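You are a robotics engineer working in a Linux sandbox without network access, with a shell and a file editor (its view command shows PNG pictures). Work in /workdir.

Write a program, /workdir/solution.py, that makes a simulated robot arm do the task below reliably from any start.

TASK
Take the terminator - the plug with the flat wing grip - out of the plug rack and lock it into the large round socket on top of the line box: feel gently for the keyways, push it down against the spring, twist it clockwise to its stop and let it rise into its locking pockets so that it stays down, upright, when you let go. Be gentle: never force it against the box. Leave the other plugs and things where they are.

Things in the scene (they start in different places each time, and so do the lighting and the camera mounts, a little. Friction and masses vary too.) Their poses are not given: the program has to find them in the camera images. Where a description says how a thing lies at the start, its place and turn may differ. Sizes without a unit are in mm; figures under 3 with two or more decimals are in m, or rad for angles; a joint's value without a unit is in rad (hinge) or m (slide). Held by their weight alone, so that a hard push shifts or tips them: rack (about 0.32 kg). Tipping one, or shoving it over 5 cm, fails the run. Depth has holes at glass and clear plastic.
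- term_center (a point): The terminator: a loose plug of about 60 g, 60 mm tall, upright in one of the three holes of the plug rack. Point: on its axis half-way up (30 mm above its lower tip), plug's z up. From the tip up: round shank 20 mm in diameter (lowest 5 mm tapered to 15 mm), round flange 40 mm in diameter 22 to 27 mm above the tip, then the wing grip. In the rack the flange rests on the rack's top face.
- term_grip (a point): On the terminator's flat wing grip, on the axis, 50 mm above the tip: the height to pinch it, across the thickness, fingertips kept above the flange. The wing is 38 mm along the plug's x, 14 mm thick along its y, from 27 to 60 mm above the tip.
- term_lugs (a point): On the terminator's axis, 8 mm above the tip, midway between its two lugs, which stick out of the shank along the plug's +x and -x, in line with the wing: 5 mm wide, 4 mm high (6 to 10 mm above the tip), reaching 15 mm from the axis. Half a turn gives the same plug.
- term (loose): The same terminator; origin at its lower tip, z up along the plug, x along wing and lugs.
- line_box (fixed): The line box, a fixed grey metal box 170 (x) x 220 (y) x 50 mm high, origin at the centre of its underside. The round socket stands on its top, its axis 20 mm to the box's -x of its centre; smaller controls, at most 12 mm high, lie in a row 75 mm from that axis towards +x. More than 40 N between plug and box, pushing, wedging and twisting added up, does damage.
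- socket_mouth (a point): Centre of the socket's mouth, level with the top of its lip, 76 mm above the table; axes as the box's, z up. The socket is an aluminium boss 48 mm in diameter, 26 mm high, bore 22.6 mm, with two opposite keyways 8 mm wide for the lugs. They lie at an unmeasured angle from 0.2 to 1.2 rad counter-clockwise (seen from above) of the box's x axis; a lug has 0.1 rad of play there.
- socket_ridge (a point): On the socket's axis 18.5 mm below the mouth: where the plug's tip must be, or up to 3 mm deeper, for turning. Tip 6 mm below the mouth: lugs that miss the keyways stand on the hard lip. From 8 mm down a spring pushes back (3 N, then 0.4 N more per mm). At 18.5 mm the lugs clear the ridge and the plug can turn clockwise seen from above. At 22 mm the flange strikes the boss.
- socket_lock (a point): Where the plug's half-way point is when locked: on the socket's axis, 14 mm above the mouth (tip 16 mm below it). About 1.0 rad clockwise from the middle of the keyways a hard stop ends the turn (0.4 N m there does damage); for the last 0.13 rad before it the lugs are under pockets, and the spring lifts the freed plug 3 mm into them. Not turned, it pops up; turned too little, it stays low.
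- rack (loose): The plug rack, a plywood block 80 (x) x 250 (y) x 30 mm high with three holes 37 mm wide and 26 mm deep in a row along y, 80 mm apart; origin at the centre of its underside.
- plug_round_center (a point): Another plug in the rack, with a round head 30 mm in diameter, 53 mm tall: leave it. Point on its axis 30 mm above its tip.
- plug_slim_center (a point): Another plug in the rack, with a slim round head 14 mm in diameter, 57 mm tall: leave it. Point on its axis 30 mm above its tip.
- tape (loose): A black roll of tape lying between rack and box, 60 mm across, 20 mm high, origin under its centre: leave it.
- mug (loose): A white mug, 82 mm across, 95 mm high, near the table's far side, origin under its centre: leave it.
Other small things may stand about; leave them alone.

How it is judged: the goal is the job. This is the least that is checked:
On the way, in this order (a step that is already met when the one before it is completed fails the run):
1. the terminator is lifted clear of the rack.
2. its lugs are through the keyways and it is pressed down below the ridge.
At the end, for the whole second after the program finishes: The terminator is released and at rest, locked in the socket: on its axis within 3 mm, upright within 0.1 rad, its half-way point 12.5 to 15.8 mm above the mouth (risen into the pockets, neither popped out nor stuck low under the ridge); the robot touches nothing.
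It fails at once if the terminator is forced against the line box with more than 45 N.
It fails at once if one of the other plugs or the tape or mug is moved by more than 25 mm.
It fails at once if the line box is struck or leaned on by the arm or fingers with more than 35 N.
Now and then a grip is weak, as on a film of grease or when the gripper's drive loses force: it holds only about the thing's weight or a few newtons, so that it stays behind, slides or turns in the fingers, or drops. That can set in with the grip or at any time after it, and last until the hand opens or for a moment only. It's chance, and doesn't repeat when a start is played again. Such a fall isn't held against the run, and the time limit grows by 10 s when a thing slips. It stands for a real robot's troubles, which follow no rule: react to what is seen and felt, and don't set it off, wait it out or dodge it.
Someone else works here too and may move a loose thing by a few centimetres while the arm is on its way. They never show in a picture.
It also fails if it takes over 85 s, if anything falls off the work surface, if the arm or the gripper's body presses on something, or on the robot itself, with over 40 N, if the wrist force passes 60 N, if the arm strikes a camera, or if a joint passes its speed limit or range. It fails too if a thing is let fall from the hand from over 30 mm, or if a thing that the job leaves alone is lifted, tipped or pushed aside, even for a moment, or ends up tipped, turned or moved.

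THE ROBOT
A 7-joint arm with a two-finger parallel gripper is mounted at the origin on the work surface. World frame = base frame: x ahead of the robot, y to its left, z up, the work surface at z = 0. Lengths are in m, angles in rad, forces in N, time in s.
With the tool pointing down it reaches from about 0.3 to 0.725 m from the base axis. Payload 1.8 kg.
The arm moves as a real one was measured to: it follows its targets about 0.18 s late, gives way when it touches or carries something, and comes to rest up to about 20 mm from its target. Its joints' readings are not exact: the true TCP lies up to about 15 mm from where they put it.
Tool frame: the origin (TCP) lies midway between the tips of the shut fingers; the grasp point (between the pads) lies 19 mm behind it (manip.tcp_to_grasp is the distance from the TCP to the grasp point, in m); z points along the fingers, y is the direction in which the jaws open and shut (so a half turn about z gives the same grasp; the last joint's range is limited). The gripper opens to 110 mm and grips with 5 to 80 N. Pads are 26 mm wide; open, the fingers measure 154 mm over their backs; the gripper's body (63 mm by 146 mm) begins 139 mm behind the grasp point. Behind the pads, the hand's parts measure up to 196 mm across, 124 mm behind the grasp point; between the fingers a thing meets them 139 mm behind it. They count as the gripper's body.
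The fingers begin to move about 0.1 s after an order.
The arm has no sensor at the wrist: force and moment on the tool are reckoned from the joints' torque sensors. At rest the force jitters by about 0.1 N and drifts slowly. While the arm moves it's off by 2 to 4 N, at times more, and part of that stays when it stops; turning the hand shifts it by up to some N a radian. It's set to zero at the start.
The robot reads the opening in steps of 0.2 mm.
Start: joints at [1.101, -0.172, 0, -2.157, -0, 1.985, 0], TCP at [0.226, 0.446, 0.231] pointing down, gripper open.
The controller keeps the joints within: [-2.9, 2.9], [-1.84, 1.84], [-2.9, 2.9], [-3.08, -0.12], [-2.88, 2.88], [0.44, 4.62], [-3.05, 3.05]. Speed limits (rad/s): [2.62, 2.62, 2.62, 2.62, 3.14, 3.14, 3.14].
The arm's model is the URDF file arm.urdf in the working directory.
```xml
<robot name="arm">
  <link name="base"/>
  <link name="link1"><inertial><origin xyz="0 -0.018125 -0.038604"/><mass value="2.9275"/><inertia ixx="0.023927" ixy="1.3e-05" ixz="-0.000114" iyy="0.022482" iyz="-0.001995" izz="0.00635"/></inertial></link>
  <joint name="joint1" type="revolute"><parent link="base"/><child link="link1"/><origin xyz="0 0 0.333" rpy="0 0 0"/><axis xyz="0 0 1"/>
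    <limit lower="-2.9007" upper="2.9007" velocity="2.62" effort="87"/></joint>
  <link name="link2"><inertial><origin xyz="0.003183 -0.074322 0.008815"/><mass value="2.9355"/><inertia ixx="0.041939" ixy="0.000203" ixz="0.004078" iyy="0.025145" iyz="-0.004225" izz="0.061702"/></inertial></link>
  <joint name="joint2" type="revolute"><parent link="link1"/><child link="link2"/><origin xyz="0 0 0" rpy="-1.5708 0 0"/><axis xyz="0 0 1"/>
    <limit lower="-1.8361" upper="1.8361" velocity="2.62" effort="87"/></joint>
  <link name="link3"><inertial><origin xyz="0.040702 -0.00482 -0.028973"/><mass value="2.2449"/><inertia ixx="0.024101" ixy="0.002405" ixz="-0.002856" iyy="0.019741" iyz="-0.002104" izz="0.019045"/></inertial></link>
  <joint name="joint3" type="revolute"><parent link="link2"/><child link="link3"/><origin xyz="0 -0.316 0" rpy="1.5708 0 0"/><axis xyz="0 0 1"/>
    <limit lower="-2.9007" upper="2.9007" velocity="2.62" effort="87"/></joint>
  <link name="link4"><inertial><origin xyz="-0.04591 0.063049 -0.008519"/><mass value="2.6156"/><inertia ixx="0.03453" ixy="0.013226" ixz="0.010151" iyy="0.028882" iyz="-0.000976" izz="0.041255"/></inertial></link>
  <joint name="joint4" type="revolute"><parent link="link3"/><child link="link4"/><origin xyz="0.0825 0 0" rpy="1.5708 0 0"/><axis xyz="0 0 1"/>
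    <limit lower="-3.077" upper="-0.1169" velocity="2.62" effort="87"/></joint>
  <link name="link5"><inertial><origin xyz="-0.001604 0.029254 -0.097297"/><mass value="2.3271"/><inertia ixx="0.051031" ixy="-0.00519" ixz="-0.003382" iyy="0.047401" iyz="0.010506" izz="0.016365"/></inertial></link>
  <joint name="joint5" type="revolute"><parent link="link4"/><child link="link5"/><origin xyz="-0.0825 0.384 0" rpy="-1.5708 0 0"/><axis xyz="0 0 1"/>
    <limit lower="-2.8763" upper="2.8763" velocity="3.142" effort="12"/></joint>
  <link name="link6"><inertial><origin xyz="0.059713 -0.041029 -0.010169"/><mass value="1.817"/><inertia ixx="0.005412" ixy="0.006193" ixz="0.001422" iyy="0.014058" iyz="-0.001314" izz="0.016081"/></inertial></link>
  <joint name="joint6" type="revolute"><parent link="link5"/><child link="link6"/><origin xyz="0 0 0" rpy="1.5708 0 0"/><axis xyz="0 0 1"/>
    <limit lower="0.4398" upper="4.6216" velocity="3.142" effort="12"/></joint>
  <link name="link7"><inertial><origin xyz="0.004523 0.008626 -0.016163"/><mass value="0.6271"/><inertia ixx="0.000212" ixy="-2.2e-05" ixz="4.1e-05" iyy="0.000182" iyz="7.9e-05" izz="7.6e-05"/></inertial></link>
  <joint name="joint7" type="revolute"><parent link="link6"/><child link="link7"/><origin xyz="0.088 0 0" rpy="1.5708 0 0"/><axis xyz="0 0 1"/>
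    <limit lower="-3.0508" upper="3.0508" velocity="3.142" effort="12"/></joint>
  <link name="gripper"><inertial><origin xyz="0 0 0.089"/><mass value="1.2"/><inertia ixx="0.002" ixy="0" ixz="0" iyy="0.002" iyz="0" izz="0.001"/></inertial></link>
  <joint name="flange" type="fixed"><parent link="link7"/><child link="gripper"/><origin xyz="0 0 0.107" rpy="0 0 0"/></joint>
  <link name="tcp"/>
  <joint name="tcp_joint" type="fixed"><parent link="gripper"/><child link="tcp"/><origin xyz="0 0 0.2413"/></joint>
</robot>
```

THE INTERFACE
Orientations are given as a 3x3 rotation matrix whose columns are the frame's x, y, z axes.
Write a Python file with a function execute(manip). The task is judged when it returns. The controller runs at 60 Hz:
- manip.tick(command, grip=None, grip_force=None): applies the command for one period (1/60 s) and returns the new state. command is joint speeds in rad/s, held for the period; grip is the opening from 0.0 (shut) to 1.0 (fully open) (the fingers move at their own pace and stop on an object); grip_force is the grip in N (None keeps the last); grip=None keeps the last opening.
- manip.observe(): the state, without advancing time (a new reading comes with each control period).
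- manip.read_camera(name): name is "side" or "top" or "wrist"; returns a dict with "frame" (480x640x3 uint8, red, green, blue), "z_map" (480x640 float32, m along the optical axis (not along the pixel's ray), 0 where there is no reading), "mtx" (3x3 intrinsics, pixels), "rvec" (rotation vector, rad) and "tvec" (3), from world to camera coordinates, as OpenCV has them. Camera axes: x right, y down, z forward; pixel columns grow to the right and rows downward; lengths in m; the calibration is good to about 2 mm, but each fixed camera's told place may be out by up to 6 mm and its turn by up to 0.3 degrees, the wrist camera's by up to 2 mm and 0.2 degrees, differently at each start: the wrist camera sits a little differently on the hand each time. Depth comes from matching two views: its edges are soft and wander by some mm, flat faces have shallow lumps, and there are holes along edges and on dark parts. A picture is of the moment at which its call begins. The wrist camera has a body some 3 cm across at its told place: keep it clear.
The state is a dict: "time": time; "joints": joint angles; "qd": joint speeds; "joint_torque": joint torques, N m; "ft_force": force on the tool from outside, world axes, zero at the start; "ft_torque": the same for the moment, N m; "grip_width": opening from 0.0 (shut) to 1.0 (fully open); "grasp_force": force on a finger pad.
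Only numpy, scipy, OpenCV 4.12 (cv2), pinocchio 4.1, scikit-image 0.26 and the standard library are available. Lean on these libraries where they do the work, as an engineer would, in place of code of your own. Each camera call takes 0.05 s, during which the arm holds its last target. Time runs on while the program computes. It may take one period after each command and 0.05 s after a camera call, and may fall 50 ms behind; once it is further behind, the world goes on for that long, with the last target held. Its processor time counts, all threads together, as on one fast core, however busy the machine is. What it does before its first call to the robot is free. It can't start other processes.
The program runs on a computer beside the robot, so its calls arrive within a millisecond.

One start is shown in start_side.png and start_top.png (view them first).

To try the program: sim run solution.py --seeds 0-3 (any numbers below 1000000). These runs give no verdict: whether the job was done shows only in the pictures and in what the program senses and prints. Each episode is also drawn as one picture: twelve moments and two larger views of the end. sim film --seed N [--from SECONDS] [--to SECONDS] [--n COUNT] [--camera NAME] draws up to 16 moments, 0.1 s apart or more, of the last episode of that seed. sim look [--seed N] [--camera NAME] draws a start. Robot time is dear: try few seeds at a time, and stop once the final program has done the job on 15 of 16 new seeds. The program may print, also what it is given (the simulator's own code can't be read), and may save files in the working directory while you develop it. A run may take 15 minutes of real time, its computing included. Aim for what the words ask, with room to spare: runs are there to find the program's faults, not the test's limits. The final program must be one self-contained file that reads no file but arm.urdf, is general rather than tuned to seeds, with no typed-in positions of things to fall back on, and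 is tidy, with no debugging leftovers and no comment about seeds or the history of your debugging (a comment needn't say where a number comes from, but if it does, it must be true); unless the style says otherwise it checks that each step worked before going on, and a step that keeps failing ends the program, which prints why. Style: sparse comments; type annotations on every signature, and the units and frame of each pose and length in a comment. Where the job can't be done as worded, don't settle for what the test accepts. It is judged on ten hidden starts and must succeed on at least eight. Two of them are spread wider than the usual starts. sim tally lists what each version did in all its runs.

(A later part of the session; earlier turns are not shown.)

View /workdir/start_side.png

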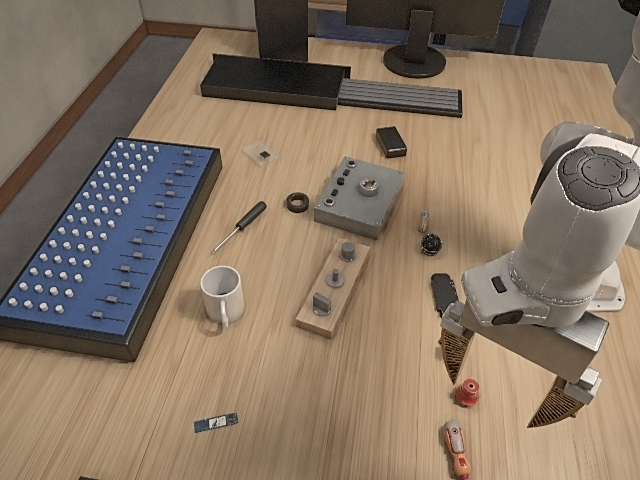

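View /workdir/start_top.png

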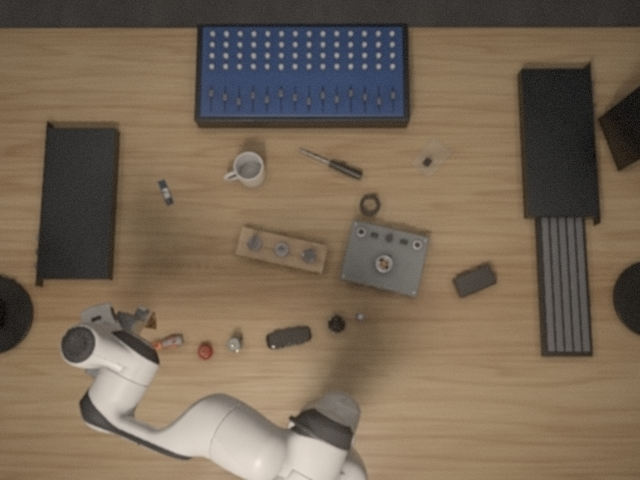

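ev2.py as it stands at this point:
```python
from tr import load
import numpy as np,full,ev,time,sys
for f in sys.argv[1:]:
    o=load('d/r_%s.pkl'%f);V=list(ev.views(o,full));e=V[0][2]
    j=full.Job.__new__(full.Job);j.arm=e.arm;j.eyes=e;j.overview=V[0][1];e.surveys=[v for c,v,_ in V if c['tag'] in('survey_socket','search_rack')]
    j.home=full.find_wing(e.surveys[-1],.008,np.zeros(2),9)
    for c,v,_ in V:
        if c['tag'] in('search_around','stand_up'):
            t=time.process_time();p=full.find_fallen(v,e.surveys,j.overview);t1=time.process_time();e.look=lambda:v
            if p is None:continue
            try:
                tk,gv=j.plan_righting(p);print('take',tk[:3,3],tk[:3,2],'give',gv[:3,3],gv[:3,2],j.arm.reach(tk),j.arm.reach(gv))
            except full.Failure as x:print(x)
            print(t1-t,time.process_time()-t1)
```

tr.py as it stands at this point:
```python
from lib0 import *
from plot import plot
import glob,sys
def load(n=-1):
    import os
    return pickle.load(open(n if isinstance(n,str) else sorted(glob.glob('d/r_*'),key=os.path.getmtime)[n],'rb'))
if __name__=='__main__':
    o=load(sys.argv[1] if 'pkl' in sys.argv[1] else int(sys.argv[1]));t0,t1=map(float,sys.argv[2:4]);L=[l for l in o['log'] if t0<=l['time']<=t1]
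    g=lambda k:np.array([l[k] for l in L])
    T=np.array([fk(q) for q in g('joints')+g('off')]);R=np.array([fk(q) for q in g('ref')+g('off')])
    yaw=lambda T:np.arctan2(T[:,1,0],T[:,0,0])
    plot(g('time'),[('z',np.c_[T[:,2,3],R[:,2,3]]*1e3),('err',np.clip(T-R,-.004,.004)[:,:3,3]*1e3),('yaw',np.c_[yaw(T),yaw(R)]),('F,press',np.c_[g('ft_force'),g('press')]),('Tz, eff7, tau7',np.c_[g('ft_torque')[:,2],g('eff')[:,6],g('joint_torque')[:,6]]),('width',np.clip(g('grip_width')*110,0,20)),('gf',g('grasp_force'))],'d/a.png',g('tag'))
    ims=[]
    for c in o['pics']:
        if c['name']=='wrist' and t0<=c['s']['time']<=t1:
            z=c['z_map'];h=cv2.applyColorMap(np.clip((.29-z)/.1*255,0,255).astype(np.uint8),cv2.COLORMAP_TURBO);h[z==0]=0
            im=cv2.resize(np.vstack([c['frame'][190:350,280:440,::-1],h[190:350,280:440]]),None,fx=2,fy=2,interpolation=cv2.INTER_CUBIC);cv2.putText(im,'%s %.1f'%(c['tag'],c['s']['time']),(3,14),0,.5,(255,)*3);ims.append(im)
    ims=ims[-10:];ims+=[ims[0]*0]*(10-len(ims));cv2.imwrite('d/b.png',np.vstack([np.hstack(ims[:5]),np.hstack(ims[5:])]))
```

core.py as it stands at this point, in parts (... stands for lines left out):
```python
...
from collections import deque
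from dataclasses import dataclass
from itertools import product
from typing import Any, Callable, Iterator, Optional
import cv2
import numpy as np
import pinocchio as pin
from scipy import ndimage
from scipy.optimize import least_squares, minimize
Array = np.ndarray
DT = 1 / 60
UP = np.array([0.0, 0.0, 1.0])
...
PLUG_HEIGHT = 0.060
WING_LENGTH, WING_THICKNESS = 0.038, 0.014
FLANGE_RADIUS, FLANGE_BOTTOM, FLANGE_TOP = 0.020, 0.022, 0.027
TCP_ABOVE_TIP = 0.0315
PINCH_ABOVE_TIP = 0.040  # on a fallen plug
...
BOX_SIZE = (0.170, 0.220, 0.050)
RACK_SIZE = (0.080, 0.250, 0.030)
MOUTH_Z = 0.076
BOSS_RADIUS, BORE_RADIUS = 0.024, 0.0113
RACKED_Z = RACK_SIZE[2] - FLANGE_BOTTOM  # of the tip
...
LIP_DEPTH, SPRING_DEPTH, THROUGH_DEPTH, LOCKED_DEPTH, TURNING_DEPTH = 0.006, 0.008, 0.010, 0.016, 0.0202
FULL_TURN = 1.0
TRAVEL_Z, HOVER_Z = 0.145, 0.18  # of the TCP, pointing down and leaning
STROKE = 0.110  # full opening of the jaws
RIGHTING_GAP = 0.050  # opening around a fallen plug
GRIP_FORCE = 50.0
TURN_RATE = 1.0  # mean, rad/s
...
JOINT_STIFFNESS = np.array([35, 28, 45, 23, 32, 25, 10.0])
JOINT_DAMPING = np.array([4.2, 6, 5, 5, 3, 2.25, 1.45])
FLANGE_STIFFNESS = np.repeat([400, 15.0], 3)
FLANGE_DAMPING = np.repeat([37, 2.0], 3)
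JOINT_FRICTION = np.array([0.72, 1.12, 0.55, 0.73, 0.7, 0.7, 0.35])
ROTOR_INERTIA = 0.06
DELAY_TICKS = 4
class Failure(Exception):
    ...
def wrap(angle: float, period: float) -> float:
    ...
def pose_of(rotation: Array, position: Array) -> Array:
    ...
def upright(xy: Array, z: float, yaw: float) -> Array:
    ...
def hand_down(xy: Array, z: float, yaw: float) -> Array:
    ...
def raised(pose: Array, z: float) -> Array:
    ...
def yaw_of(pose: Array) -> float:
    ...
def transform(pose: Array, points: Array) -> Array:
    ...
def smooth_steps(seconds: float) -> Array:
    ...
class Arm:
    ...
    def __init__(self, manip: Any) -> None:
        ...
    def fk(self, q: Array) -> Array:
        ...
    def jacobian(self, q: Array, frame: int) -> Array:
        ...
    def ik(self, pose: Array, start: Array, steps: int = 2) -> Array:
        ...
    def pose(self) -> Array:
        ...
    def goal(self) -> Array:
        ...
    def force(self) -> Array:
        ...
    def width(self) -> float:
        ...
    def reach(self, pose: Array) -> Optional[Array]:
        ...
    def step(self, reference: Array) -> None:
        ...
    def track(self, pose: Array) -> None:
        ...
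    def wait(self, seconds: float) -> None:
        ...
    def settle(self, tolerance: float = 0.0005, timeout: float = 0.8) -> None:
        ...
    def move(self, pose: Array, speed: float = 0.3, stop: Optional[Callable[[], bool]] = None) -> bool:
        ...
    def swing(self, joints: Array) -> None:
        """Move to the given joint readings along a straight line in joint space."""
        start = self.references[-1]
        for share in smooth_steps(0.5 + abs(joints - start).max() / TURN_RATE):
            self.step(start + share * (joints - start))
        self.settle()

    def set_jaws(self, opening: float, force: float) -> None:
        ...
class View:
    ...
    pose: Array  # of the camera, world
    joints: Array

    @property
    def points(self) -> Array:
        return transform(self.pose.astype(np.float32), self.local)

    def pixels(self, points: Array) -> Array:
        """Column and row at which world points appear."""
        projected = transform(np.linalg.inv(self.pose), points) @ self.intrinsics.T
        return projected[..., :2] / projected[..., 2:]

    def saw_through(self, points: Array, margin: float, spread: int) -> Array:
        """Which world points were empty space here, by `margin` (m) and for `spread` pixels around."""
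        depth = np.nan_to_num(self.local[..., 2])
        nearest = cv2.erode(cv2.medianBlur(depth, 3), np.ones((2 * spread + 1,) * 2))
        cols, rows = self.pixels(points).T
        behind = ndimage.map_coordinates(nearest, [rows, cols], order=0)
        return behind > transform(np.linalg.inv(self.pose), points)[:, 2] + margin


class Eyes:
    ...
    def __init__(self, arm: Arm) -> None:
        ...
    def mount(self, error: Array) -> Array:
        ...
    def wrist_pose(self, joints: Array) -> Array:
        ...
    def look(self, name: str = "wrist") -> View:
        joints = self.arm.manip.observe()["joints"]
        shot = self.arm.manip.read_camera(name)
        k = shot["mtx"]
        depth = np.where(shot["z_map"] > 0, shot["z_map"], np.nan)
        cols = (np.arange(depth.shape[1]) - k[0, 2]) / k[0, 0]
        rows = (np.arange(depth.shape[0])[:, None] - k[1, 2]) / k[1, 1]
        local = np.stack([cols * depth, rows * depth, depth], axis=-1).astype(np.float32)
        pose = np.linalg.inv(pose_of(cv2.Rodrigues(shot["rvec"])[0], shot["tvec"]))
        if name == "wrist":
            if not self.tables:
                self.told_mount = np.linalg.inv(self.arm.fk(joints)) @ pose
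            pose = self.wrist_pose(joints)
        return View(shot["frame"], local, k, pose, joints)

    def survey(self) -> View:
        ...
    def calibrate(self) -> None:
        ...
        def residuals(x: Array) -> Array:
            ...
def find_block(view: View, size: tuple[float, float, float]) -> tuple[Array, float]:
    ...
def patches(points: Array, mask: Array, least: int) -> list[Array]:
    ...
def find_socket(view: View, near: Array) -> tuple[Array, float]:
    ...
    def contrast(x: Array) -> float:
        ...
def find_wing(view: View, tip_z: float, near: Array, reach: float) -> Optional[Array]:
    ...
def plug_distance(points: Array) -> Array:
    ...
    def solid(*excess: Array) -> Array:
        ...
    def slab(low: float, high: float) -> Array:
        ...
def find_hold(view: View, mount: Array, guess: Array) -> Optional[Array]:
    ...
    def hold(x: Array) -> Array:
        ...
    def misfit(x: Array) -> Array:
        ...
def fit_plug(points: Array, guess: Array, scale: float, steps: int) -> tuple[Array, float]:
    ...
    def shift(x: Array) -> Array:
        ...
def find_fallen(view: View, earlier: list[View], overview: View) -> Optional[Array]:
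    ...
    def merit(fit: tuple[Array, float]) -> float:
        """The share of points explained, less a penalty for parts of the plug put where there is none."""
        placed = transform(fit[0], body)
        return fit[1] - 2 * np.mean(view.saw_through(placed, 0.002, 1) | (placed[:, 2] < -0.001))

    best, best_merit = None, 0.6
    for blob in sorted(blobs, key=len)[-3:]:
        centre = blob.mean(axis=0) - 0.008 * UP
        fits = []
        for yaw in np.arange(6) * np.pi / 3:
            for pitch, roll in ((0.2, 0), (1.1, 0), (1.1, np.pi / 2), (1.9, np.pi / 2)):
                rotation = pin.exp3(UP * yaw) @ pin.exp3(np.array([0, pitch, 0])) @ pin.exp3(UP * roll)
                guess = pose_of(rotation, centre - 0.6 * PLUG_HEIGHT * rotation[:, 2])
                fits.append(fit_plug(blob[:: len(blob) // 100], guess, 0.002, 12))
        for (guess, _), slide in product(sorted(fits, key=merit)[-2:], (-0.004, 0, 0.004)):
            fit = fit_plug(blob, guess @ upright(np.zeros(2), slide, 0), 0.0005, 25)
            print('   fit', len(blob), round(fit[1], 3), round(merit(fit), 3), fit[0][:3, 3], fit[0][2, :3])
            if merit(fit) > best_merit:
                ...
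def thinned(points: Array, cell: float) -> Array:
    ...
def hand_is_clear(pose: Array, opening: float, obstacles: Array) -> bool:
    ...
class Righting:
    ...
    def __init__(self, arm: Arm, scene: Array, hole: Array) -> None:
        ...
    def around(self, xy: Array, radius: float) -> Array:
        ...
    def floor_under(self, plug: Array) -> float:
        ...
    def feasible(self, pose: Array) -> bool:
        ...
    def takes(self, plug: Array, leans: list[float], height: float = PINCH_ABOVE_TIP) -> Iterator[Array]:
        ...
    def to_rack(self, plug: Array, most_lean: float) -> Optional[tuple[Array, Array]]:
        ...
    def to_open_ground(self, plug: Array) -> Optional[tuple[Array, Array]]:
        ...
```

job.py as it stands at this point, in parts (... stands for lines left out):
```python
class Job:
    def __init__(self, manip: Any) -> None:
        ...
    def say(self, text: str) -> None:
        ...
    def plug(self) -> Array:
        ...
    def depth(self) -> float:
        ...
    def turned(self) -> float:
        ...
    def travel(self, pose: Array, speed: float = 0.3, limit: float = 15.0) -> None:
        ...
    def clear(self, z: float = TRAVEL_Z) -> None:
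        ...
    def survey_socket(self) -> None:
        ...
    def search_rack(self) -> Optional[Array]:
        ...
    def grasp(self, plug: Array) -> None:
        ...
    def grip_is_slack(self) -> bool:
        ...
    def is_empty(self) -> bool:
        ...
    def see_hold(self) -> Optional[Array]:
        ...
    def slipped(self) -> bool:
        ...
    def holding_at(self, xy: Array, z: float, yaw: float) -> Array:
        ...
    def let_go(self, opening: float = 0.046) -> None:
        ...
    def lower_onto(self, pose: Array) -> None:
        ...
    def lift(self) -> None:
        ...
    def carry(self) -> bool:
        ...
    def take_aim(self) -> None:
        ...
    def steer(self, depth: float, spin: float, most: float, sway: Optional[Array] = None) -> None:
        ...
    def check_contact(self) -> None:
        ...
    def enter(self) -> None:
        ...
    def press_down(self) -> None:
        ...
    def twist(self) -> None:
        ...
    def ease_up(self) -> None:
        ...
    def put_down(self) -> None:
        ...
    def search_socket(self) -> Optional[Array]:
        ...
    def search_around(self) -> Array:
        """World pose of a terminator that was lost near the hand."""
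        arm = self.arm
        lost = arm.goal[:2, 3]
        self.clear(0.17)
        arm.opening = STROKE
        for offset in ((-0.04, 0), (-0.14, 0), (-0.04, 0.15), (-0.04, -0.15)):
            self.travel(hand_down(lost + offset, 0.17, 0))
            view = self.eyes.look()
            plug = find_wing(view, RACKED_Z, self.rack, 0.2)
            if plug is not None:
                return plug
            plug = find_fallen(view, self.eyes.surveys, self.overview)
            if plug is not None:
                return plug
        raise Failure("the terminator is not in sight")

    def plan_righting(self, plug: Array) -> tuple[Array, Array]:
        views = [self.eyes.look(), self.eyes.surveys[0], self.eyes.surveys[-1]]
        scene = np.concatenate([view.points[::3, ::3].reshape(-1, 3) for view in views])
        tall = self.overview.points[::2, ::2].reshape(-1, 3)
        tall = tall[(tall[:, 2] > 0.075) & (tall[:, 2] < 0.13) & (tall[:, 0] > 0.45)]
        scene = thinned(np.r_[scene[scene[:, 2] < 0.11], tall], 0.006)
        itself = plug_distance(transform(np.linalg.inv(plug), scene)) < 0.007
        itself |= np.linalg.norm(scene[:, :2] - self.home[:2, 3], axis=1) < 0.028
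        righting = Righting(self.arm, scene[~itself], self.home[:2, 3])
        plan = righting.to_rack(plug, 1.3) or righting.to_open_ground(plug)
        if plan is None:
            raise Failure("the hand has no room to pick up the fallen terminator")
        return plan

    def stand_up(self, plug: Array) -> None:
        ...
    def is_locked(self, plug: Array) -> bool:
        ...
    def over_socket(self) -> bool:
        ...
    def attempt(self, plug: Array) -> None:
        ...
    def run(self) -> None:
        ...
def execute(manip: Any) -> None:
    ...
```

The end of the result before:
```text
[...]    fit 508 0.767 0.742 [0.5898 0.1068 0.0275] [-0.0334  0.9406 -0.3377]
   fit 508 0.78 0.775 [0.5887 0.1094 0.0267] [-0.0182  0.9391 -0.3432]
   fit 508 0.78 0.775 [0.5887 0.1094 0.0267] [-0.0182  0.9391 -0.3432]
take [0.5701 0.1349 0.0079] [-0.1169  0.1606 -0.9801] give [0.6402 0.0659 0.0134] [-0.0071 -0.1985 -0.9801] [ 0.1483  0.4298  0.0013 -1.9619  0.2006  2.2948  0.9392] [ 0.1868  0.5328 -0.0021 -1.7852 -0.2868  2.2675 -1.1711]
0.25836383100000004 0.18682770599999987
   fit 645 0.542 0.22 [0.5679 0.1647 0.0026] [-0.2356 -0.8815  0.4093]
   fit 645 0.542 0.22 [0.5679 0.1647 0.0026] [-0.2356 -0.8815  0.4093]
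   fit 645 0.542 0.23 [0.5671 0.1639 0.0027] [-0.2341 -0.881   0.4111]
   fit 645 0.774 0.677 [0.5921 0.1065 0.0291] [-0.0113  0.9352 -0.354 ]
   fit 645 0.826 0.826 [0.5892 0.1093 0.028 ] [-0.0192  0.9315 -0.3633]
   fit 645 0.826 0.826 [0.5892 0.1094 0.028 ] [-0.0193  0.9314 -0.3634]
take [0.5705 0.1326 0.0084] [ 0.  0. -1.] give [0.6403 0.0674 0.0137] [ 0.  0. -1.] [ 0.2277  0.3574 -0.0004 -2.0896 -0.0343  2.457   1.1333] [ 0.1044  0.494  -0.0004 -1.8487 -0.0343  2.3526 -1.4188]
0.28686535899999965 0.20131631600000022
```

```bash
cd /workdir; cat > ev3.py <<'E'
exec(open('ev2.py').read().split('for f in')[0])
h=full.hand_is_clear;n=[0]
def dbg(p,o,ob):
    r=h(p,o,ob)
    if not r and abs(p[2,2])>.999 and n[0]<3:
        n[0]+=1;l=full.transform(np.linalg.inv(p),ob);m=(abs(l[:,0])<.014)&(abs(l[:,1])>.025)&(abs(l[:,1])<.045)&(l[:,2]<0);print('DBG',p[:3,3],l[m][:12],p[:3,2])
    return r
full.hand_is_clear=dbg
exec('for f in'+open('ev2.py').read().split('for f in')[1])
E
python3 ev3.py 24921096670 | grep -v fit
```

```text
DBG [ 0.4709 -0.08    0.0055] [[-0.0082  0.027  -0.0027]
 [-0.0018  0.0347 -0.0027]
 [-0.0025  0.031  -0.0153]
 [ 0.0051  0.0391 -0.0106]
 [ 0.0058  0.0361 -0.0354]
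 [ 0.0106  0.0259 -0.0734]] [ 0.  0. -1.]
DBG [ 0.4709 -0.08    0.0055] [[ 0.0082 -0.027  -0.0027]
 [ 0.0018 -0.0347 -0.0027]
 [ 0.0025 -0.031  -0.0153]
 [-0.0051 -0.0391 -0.0106]
 [-0.0058 -0.0361 -0.0354]
 [-0.0106 -0.0259 -0.0734]] [ 0.  0. -1.]
DBG [ 0.4778 -0.0831  0.0082] [[-0.0101  0.031  -0.0126]
 [-0.0024  0.0391 -0.0079]
 [-0.0018  0.0361 -0.0327]
 [ 0.003   0.0259 -0.0707]] [ 0.  0. -1.]
the hand has no room to pick up the fallen terminator
0.5819445620000001 0.041711517999999836
take [ 0.4826 -0.0856  0.0122] [-0.3493  0.1722 -0.9211] give [0.5313 0.1721 0.0177] [-0.3196  0.2226 -0.9211] [-0.2333  0.4475 -0.     -1.9132  0.0598  1.9786  0.1854] [ 0.1601  0.5176  0.0012 -1.7969  0.2675  2.0127  0.6135]
0.30706820300000004 0.1984501380000001
```

```bash
cd /workdir; python3 - <<'E'
def rep(a,b):
    global s
    assert a in s,a
    s=s.replace(a,b)
s=open('core.py').read()
rep('''        depth = np.where(shot["z_map"] > 0, shot["z_map"], np.nan)
''','''        depth = cv2.medianBlur(shot["z_map"], 3)
        depth[depth <= 0] = np.nan
''')
rep('''        depth = np.nan_to_num(self.local[..., 2])
        nearest = cv2.erode(cv2.medianBlur(depth, 3), np''','''        nearest = cv2.erode(np.nan_to_num(self.local[..., 2]), np''')
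rep("            print('   fit', len(blob), round(fit[1], 3), round(merit(fit), 3), fit[0][:3, 3], fit[0][2, :3])\n","")
open('core.py','w').write(s)
E
cat core.py job.py > full.py;OMP_NUM_THREADS=1 python3 ev2.py 24921096670 24920952586 24920952587;cat core.py job.py hook_drop.py harness.py > dev.py; sim run dev.py --seeds 10-12
```

```text
the hand has no room to pick up the fallen terminator
0.48978341299999995 0.03681522100000012
the hand has no room to pick up the fallen terminator
0.26325293799999994 0.21555925399999998
take [ 0.4654 -0.147   0.0049] [ 0.  0. -1.] give [ 0.55   -0.12    0.0104] [ 0.  0. -1.] [-0.3009  0.1423 -0.0002 -2.437  -0.0333  2.5894 -1.8533] [-0.2098  0.3052 -0.0002 -2.1703 -0.0322  2.4856  1.4472]
0.27007152200000006 0.15853368800000012
take [ 0.4662 -0.1466  0.0049] [ 0.  0. -1.] give [ 0.55   -0.12    0.0102] [ 0.  0. -1.] [-0.2997  0.1437 -0.0002 -2.4349 -0.0333  2.5888 -1.8431] [-0.2098  0.3057 -0.0002 -2.1703 -0.0322  2.4862  1.4472]
0.29338081400000027 0.15345861199999966
take [0.5702 0.1324 0.0079] [ 0.  0. -1.] give [0.6403 0.0675 0.0132] [ 0.  0. -1.] [ 0.2275  0.3574 -0.0004 -2.091  -0.0343  2.4584  1.1007] [ 0.1045  0.4948 -0.0004 -1.8487 -0.0343  2.3535 -1.4187]
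0.28171345300000006 0.19491473999999975
take [0.5697 0.1339 0.0085] [-0.1222  0.1567 -0.9801] give [0.643  0.0651 0.0136] [-0.1014 -0.1708 -0.9801] [ 0.1478  0.4317  0.0012 -1.9558  0.1945  2.2854  0.9112] [ 0.1703  0.6171 -0.0012 -1.6239 -0.2104  2.1133 -0.7533]
0.2937893340000004 0.18927662499999975
seed 10: ran (24.09 s, 0.17 s of it while the program computed)
  peaks (forces smoothed over 0.04 s; joint_speed as a share of its limit): {'wrist_N': 8.28, 'joint_speed': 0.66}
  printed:
    d/r_25050405220.pkl
      6.6 s  socket at [ 0.4999 -0.2461], keyways at 0.67 rad
       hold 0.1 0.005 0.011706787330316742 49.99323771400668
       hold 0.0 0.001 0.011706787330316742 49.99335586762754
    INJECT drop 26
     15.6 s  the terminator fell out of the hand
    Giving up: the terminator is not in sight.
seed 11: ran (57.75 s, 0.43 s of it while the program computed)
  peaks (forces smoothed over 0.04 s; joint_speed as a share of its limit): {'wrist_N': 8.09, 'joint_speed': 0.56}
  printed:
    d/r_25050189226.pkl
      6.7 s  socket at [ 0.4413 -0.2933], keyways at 0.54 rad
       hold 0.1 0.004 0.011706787330316742 49.99982541154168
       hold 0.0 0.001 0.011706787330316742 49.999929517343844
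    INJECT drop 39
     16.4 s  the terminator fell out of the hand
     18.7 s  the terminator lies at [0.499 0.032 0.026], tilted 1.56 rad
       hold 0.2 0.022 0.011706787330316742 50.00005748712283
       hold 0.4 0.033 0.011706787330316742 49.99995783524355
       hold 0.6 0.019 0.011706787330316742 50.00006310938261
       hold 0.4 0.027 0.011706787330316742 50.00005291265552
       hold 0.7 0.029 0.011706787330316742 50.00008186863852
     52.8 s  the turn ends after 1.05 rad, 20.3 mm down
     56.3 s  the free plug stands 15.9 mm down, turned 1.03 rad
    The terminator is locked.
seed 12: ran (19.95 s, 0.47 s of it while the program computed)
  peaks (forces smoothed over 0.04 s; joint_speed as a share of its limit): {'wrist_N': 7.68, 'joint_speed': 0.44}
  printed:
    d/r_25050316982.pkl
      6.2 s  socket at [0.5908 0.289 ], keyways at 0.92 rad
       hold 0.2 0.009 0.011706787330316742 50.000128191750264
       hold 0.1 0.008 0.011706787330316742 50.00011394076864
    INJECT drop 45
     16.0 s  the terminator fell out of the hand
     18.3 s  the terminator lies at [0.538 0.043 0.028], tilted 1.94 rad
    Giving up: the hand has no room to pick up the fallen terminator.
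seed 10 drawn, picture: /workdir/pics/film_15_10.png
seed 11 drawn, picture: /workdir/pics/film_15_11.png
seed 12 drawn, picture: /workdir/pics/film_15_12.png
3 run
```

```bash
cd /workdir; python3 - <<'E'
from tr import *
o=load('d/r_25050405220.pkl');I=[c['frame'][...,::-1] for c in o['pics'] if c['tag']=='search_around'][:3]+[load('d/r_25050316982.pkl')['pics'][-1]['frame'][...,::-1]]
cv2.imwrite('d/a.png',np.vstack([np.hstack(I[:2]),np.hstack(I[2:])]))
E
python3 ev3.py 24921096670 25050316982; sim film --seed 11 --from 17 --to 38 --n 16
```

View /workdir/d/a.png

```text
DBG [ 0.4709 -0.0802  0.0056] [[-0.0087  0.0266 -0.0026]
 [-0.0025  0.0344 -0.0027]
 [-0.0031  0.0308 -0.0153]
 [ 0.0044  0.0389 -0.0106]
 [ 0.0051  0.0359 -0.0354]
 [ 0.0101  0.0258 -0.0733]] [ 0.  0. -1.]
DBG [ 0.4709 -0.0802  0.0056] [[ 0.0087 -0.0266 -0.0026]
 [ 0.0025 -0.0344 -0.0027]
 [ 0.0031 -0.0308 -0.0153]
 [-0.0044 -0.0389 -0.0106]
 [-0.0051 -0.0359 -0.0354]
 [-0.0101 -0.0258 -0.0733]] [ 0.  0. -1.]
DBG [ 0.4778 -0.0832  0.0083] [[-0.0106  0.0308 -0.0126]
 [-0.0031  0.0389 -0.0079]
 [-0.0024  0.0359 -0.0327]
 [ 0.0025  0.0258 -0.0707]] [ 0.  0. -1.]
the hand has no room to pick up the fallen terminator
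0.57003983 0.04359326600000002
the hand has no room to pick up the fallen terminator
0.3084577630000003 0.2298613429999996
the hand has no room to pick up the fallen terminator
0.27695208599999965 0.028099859000000116
picture: /workdir/pics/part_0_11.png
```

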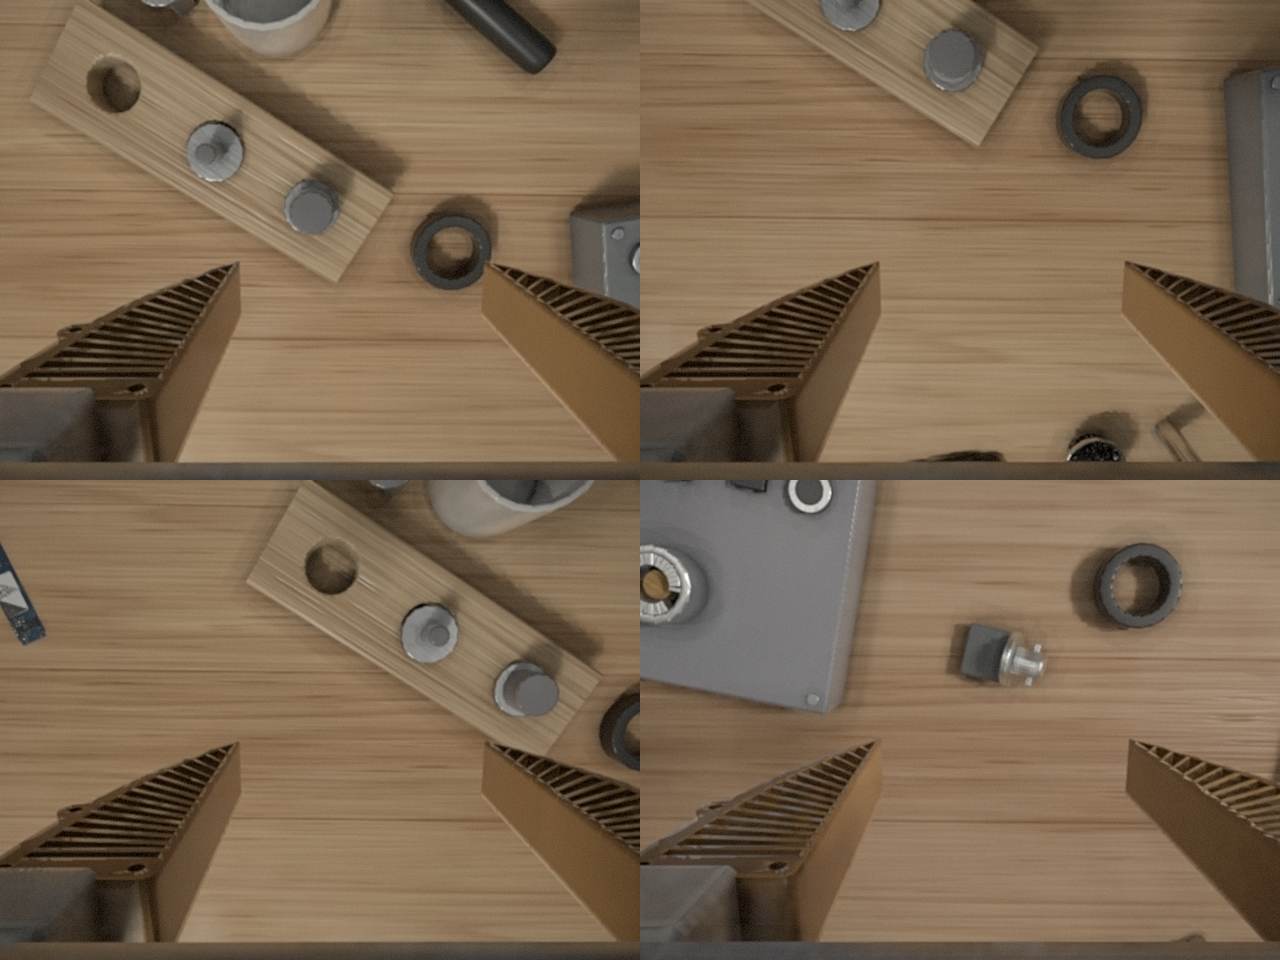

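```bash
cd /workdir; python3 - <<'E'
def rep(a,b):
    global s
    assert a in s,a
    s=s.replace(a,b)
s=open('core.py').read()
rep('''    def pixels(self''','''    def surfaces(self) -> Array:
        """World points (Nx3), thinned, without those that depth edges smear through the air."""
        depth = np.nan_to_num(self.local[..., 2])
        smooth = cv2.morphologyEx(depth, cv2.MORPH_GRADIENT, np.ones((5, 5))) < 0.012
        return self.points[::3, ::3][(smooth & (depth > 0))[::3, ::3]]

    def pixels(self''')
open('core.py','w').write(s)
s=open('job.py').read()
rep('view.points[::3, ::3].reshape(-1, 3) for view','view.surfaces() for view')
rep('''        for offset in ((-0.04, 0), (-0.14, 0), (-0.04, 0.15), (-0.04, -0.15)):
            self.travel(hand_down(lost + offset, 0.17, 0))
''','''        for offset in ((-0.04, 0), (0.08, 0), (0.02, 0.17), (-0.14, 0.1), (-0.14, -0.1), (0.02, -0.17)):
            xy = lost + offset
            radius = np.linalg.norm(xy)
            self.travel(hand_down(xy / radius * np.clip(radius, 0.35, 0.68), 0.17, 0))
''')
open('job.py','w').write(s)
E
cat core.py job.py > full.py; python3 ev3.py 24921096670 25050316982 24920952587; python3 tr.py d/r_25050189226.pkl 18 40
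```

View /workdir/pics/part_0_11.png

View /workdir/d/a.png

```text
take [ 0.4709 -0.0802  0.0056] [ 0.  0. -1.] give [ 0.46   -0.06    0.0107] [ 0.  0. -1.] [-0.1706  0.1123 -0.0004 -2.4762 -0.0347  2.5988  0.2591] [-0.1317  0.067  -0.0003 -2.5211 -0.0346  2.5983  0.9541]
0.5800812720000001 0.1842676179999998
take [ 0.4704 -0.0794  0.0054] [ 0.  0. -1.] give [ 0.46   -0.06    0.0107] [ 0.  0. -1.] [-0.1692  0.1114 -0.0004 -2.4784 -0.0347  2.6     0.3092] [-0.1317  0.0671 -0.0003 -2.5211 -0.0346  2.5984  0.9541]
0.2899708879999998 0.18624915600000014
take [0.5449 0.0736 0.0147] [-0.1841 -0.7614 -0.6216] give [ 0.4842 -0.2216  0.0516] [ 0.0068  0.8626 -0.5059] [ 0.5089  0.8307 -0.0041 -1.4701 -0.6468  1.6008  2.5711] [-0.8418  0.8931  0.0034 -1.3463  0.5965  1.394   0.5795]
0.2796698740000001 0.05529727799999984
take [0.5653 0.1381 0.0052] [ 0.  0. -1.] give [0.55   0.12   0.0106] [ 0.  0. -1.] [ 0.2389  0.3544 -0.0004 -2.1048 -0.0343  2.4692  1.1121] [ 0.2142  0.2988 -0.0004 -2.1758 -0.0342  2.4846 -0.9303]
0.29050054700000016 0.1871474150000001
take [0.566  0.1386 0.0055] [ 0.  0. -1.] give [0.55   0.12   0.0106] [ 0.  0. -1.] [ 0.2395  0.3559 -0.0004 -2.1015 -0.0343  2.4674  1.1599] [ 0.2142  0.2987 -0.0004 -2.1758 -0.0342  2.4845 -0.9303]
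0.304732027 0.19272236099999995
```

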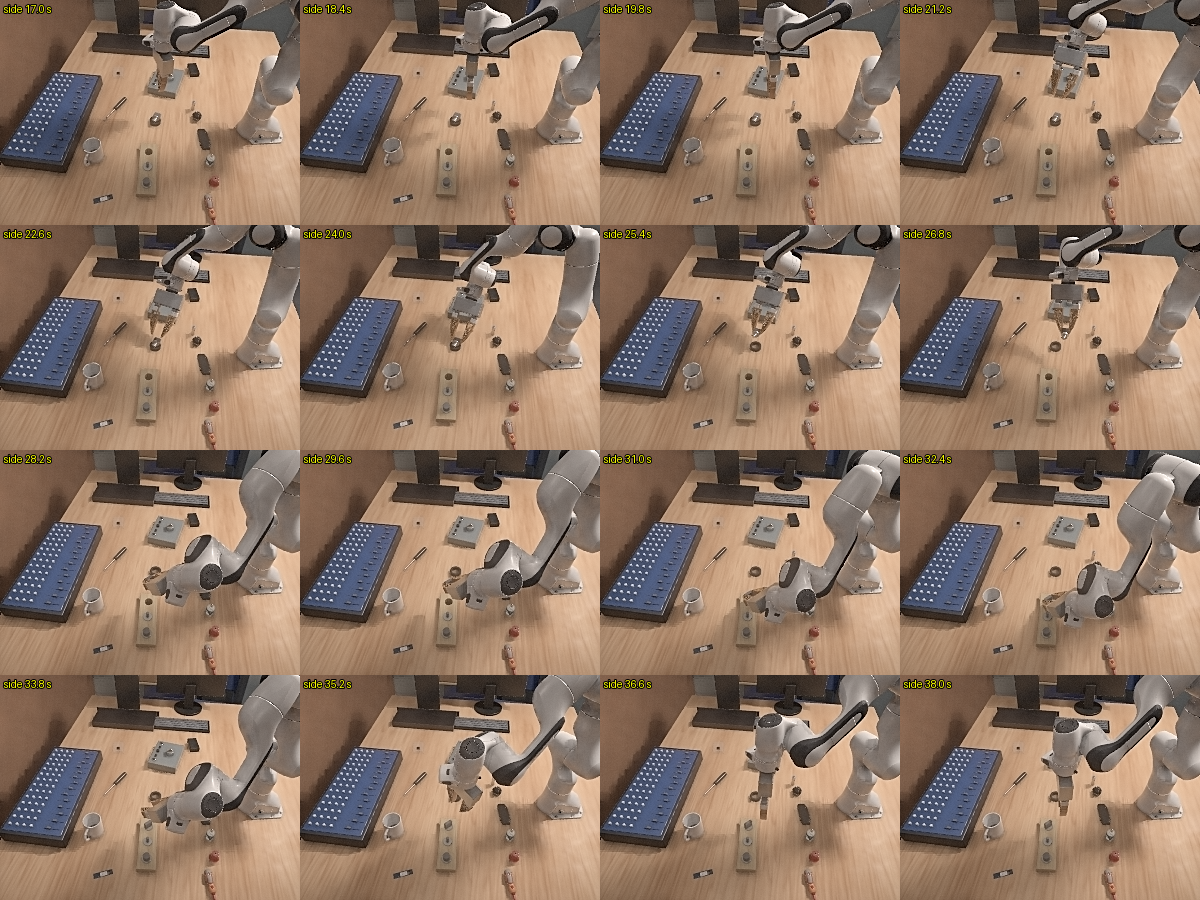

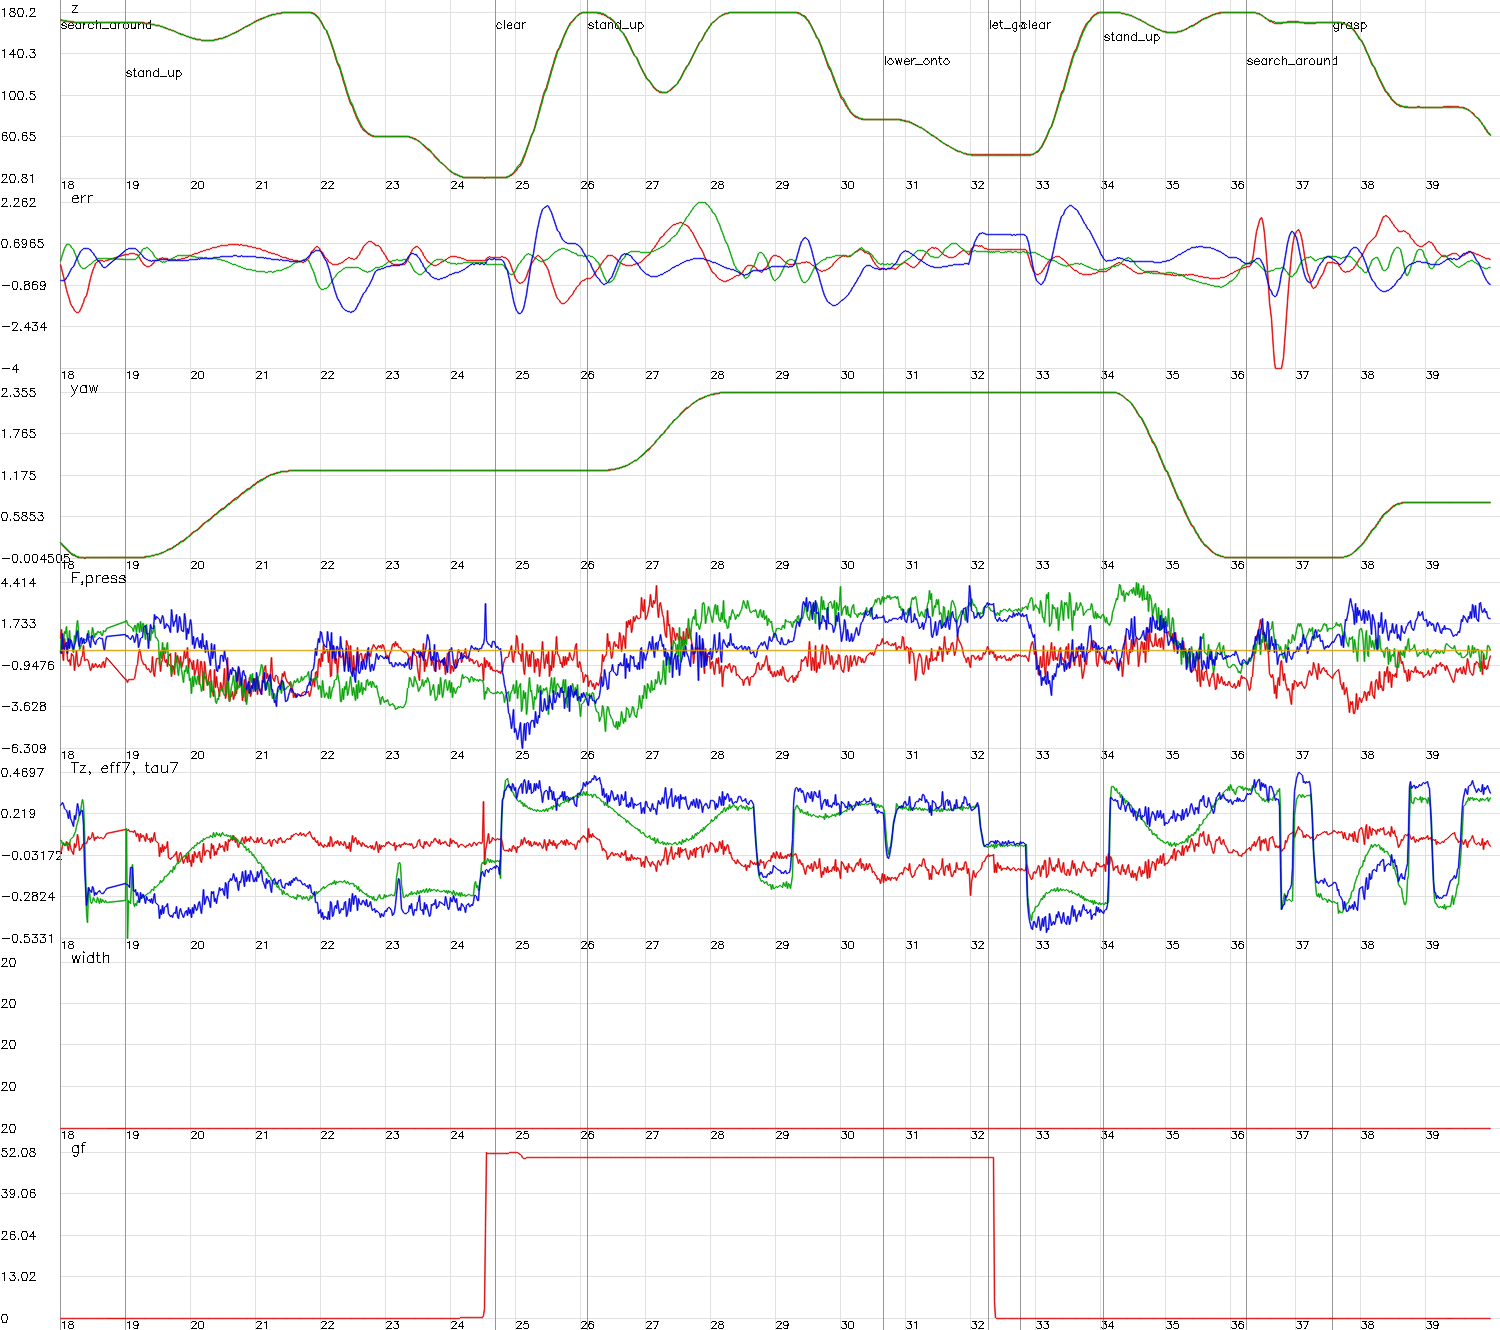

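```bash
cd /workdir; python3 - <<'E'
def rep(a,b):
    global s
    assert a in s,a
    s=s.replace(a,b)
s=open('core.py').read()
rep('''along a straight line in joint space."""
        start = self.references[-1]
''','''through joint space, the shoulder keeping the TCP from sagging."""
        start = self.references[-1]
        lowest = min(self.fk(q + self.offsets)[2, 3] for q in (start, joints))
''')
rep('''            self.step(start + share * (joints - start))
''','''            q = start + share * (joints - start)
            q[1] += max(0.0, lowest - self.fk(q + self.offsets)[2, 3]) / self.jacobian(q, self.tcp_id)[2, 1]
            self.step(q)
''')
open('core.py','w').write(s)
E
cat > hook_behind.py <<'E'
_st={'on':0}
def _hook(r,tag,k):
    if _st['on']==0 and tag=='lift':_st['on']=1;print('INJECT behind')
    if _st['on']==1:
        if k['grip']>.1:_st['on']=2
        else:k['grip']=.0145/.11
E
cat > hook_slide.py <<'E'
_st={'n':0}
def _hook(r,tag,k):
    if tag=='carry':
        _st['n']+=1
        if _st['n']==40:print('INJECT slide')
        if 40<=_st['n']<44:k['grip']=.0148/.11
E
cat > hook_key.py <<'E'
_st={'n':0}
def _hook(r,tag,k):
    if tag=='lift' and not _st['n']:_st['n']=1;r.job.key_yaw+=.24;r.job.mouth=r.job.mouth+[.001,.001,0];print('INJECT key')
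E
cat > hook_xy.py <<'E'
_st={'n':0}
def _hook(r,tag,k):
    if tag=='lift' and not _st['n']:_st['n']=1;r.job.key_yaw-=.1;r.job.mouth=r.job.mouth+[.003,-.003,0];print('INJECT xy')
E
cat > hook_twist.py <<'E'
_st={'n':0,'on':0}
def _hook(r,tag,k):
    if tag=='twist':_st['n']+=1
    if _st['n']==70 and not _st['on']:_st['on']=1;print('INJECT twist')
    if _st['on']==1:
        if k['grip']>.1:_st['on']=2
        else:k['grip_force']=5
E
i=20; for h in behind slide key xy twist; do cat core.py job.py hook_$h.py harness.py > dev_$h.py; sim run dev_$h.py --seeds $i-$i; i=$((i+1)); done
```

```text
seed 20: ran (34.24 s, 0.17 s of it while the program computed)
  peaks (forces smoothed over 0.04 s; joint_speed as a share of its limit): {'wrist_N': 7.87, 'joint_speed': 0.44}
  printed:
    d/r_25205640341.pkl
      5.0 s  socket at [0.4782 0.2283], keyways at 0.97 rad
    INJECT behind
       hold 1.7 0.004 0.01438262443438914 0.0
     11.3 s  the plug slipped 1.7 mm and 0.00 rad in the fingers
     11.3 s  the grip is weak
       hold 0.2 0.005 0.011706787330316742 49.952603285018995
       hold 0.1 0.001 0.011706787330316742 49.95254861749345
       hold 0.2 0.002 0.011706787330316742 49.95290248392848
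       hold 0.1 0.004 0.011706787330316742 49.95270373607127
       hold 0.2 0.012 0.011706787330316742 49.95660339945516
     29.4 s  the turn ends after 1.05 rad, 20.2 mm down
     32.9 s  the free plug stands 15.3 mm down, turned 0.99 rad
    The terminator is locked.
seed 20 drawn, picture: /workdir/pics/film_16_20.png
1 run
seed 21: ran (33.35 s, 0.17 s of it while the program computed)
  peaks (forces smoothed over 0.04 s; joint_speed as a share of its limit): {'wrist_N': 7.75, 'joint_speed': 0.45}
  printed:
    d/r_25260580867.pkl
      6.0 s  socket at [ 0.4975 -0.0989], keyways at 0.42 rad
       hold 0.2 0.003 0.011706787330316742 49.98792515900277
       hold 0.1 0.002 0.011706787330316742 49.987891853406836
    INJECT slide
       hold 1.3 0.004 0.011706787330316742 49.99999173054675
     15.3 s  the plug slipped 1.3 mm and 0.00 rad in the fingers
       hold 0.2 0.01 0.011706787330316742 50.00005763708032
     17.9 s  the grip has to be renewed
     20.4 s  the free plug stands 7.9 mm down, turned -0.00 rad
       hold 0.2 0.001 0.011706787330316742 49.99901713943473
     28.4 s  the turn ends after 1.05 rad, 20.2 mm down
     32.0 s  the free plug stands 15.3 mm down, turned 1.01 rad
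    The terminator is locked.
seed 21 drawn, picture: /workdir/pics/film_17_21.png
1 run
seed 22: ran (32.94 s, 0.16 s of it while the program computed)
  peaks (forces smoothed over 0.04 s; joint_speed as a share of its limit): {'wrist_N': 9.79, 'joint_speed': 0.44}
  printed:
    d/r_25315949313.pkl
      5.9 s  socket at [0.551  0.2354], keyways at 0.42 rad
    INJECT key
       hold 0.3 0.001 0.011706787330316742 49.99898401711107
       hold 0.3 0.002 0.011706787330316742 49.99897250536378
       hold 0.5 0.002 0.011706787330316742 49.99893610127401
       hold 0.6 0.001 0.011706787330316742 49.99885515233473
     21.3 s  felt for the keyways for 1.4 s
       hold 0.7 0.012 0.011706787330316742 49.99865495308768
     28.2 s  the turn ends after 1.26 rad, 20.3 mm down
     31.6 s  the free plug stands 16.1 mm down, turned 1.21 rad
    The terminator is locked.
seed 22 drawn, picture: /workdir/pics/film_18_22.png
1 run
seed 23: ran (56.95 s, 0.22 s of it while the program computed)
  peaks (forces smoothed over 0.04 s; joint_speed as a share of its limit): {'wrist_N': 12.29, 'joint_speed': 0.57}
  printed:
    d/r_25363123477.pkl
      6.6 s  socket at [ 0.5903 -0.2093], keyways at 0.59 rad
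    INJECT xy
       hold 0.3 0.009 0.013546425339366515 6.35282926261425
     12.5 s  the grip is weak
       hold 0.2 0.003 0.011205067873303167 49.96828501418349
       hold 1.8 0.005 0.013546425339366515 4.420860260725021
     21.2 s  the plug slipped 1.8 mm and 0.00 rad in the fingers
     21.2 s  the grip is weak
       hold 0.1 0.0 0.011205067873303167 49.99786988559208
       hold 0.3 0.006 0.011205067873303167 49.99790363443026
       hold 0.1 0.007 0.011205067873303167 49.9978713620294
       hold 0.1 0.009 0.011205067873303167 49.99778041794343
     37.8 s  felt for the keyways for 1.8 s
     40.8 s  the plug sticks 19.0 mm down
     44.5 s  the free plug stands 8.2 mm down, turned -0.03 rad
       hold 0.1 0.004 0.011205067873303167 50.009588570173946
     52.0 s  the turn ends after 1.01 rad, 20.3 mm down
     55.5 s  the free plug stands 15.7 mm down, turned 1.00 rad
    The terminator is locked.
seed 23 drawn, picture: /workdir/pics/film_19_23.png
1 run
seed 24: ran (29.18 s, 0.15 s of it while the program computed)
  peaks (forces smoothed over 0.04 s; joint_speed as a share of its limit): {'wrist_N': 7.03, 'joint_speed': 0.44}
  printed:
    d/r_25460496540.pkl
      5.8 s  socket at [0.5698 0.2035], keyways at 0.70 rad
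       hold 0.1 0.004 0.011706787330316742 49.998598585989384
       hold 0.4 0.016 0.011706787330316742 49.99865651530854
       hold 0.4 0.013 0.011706787330316742 49.99849777603231
       hold 0.1 0.002 0.011706787330316742 49.99848780626053
       hold 0.1 0.0 0.011706787330316742 49.99885019926296
    INJECT twist
     24.5 s  the turn ends after 1.08 rad, 20.2 mm down
     27.8 s  the free plug stands 15.5 mm down, turned 1.03 rad
    The terminator is locked.
seed 24 drawn, picture: /workdir/pics/film_20_24.png
1 run
```

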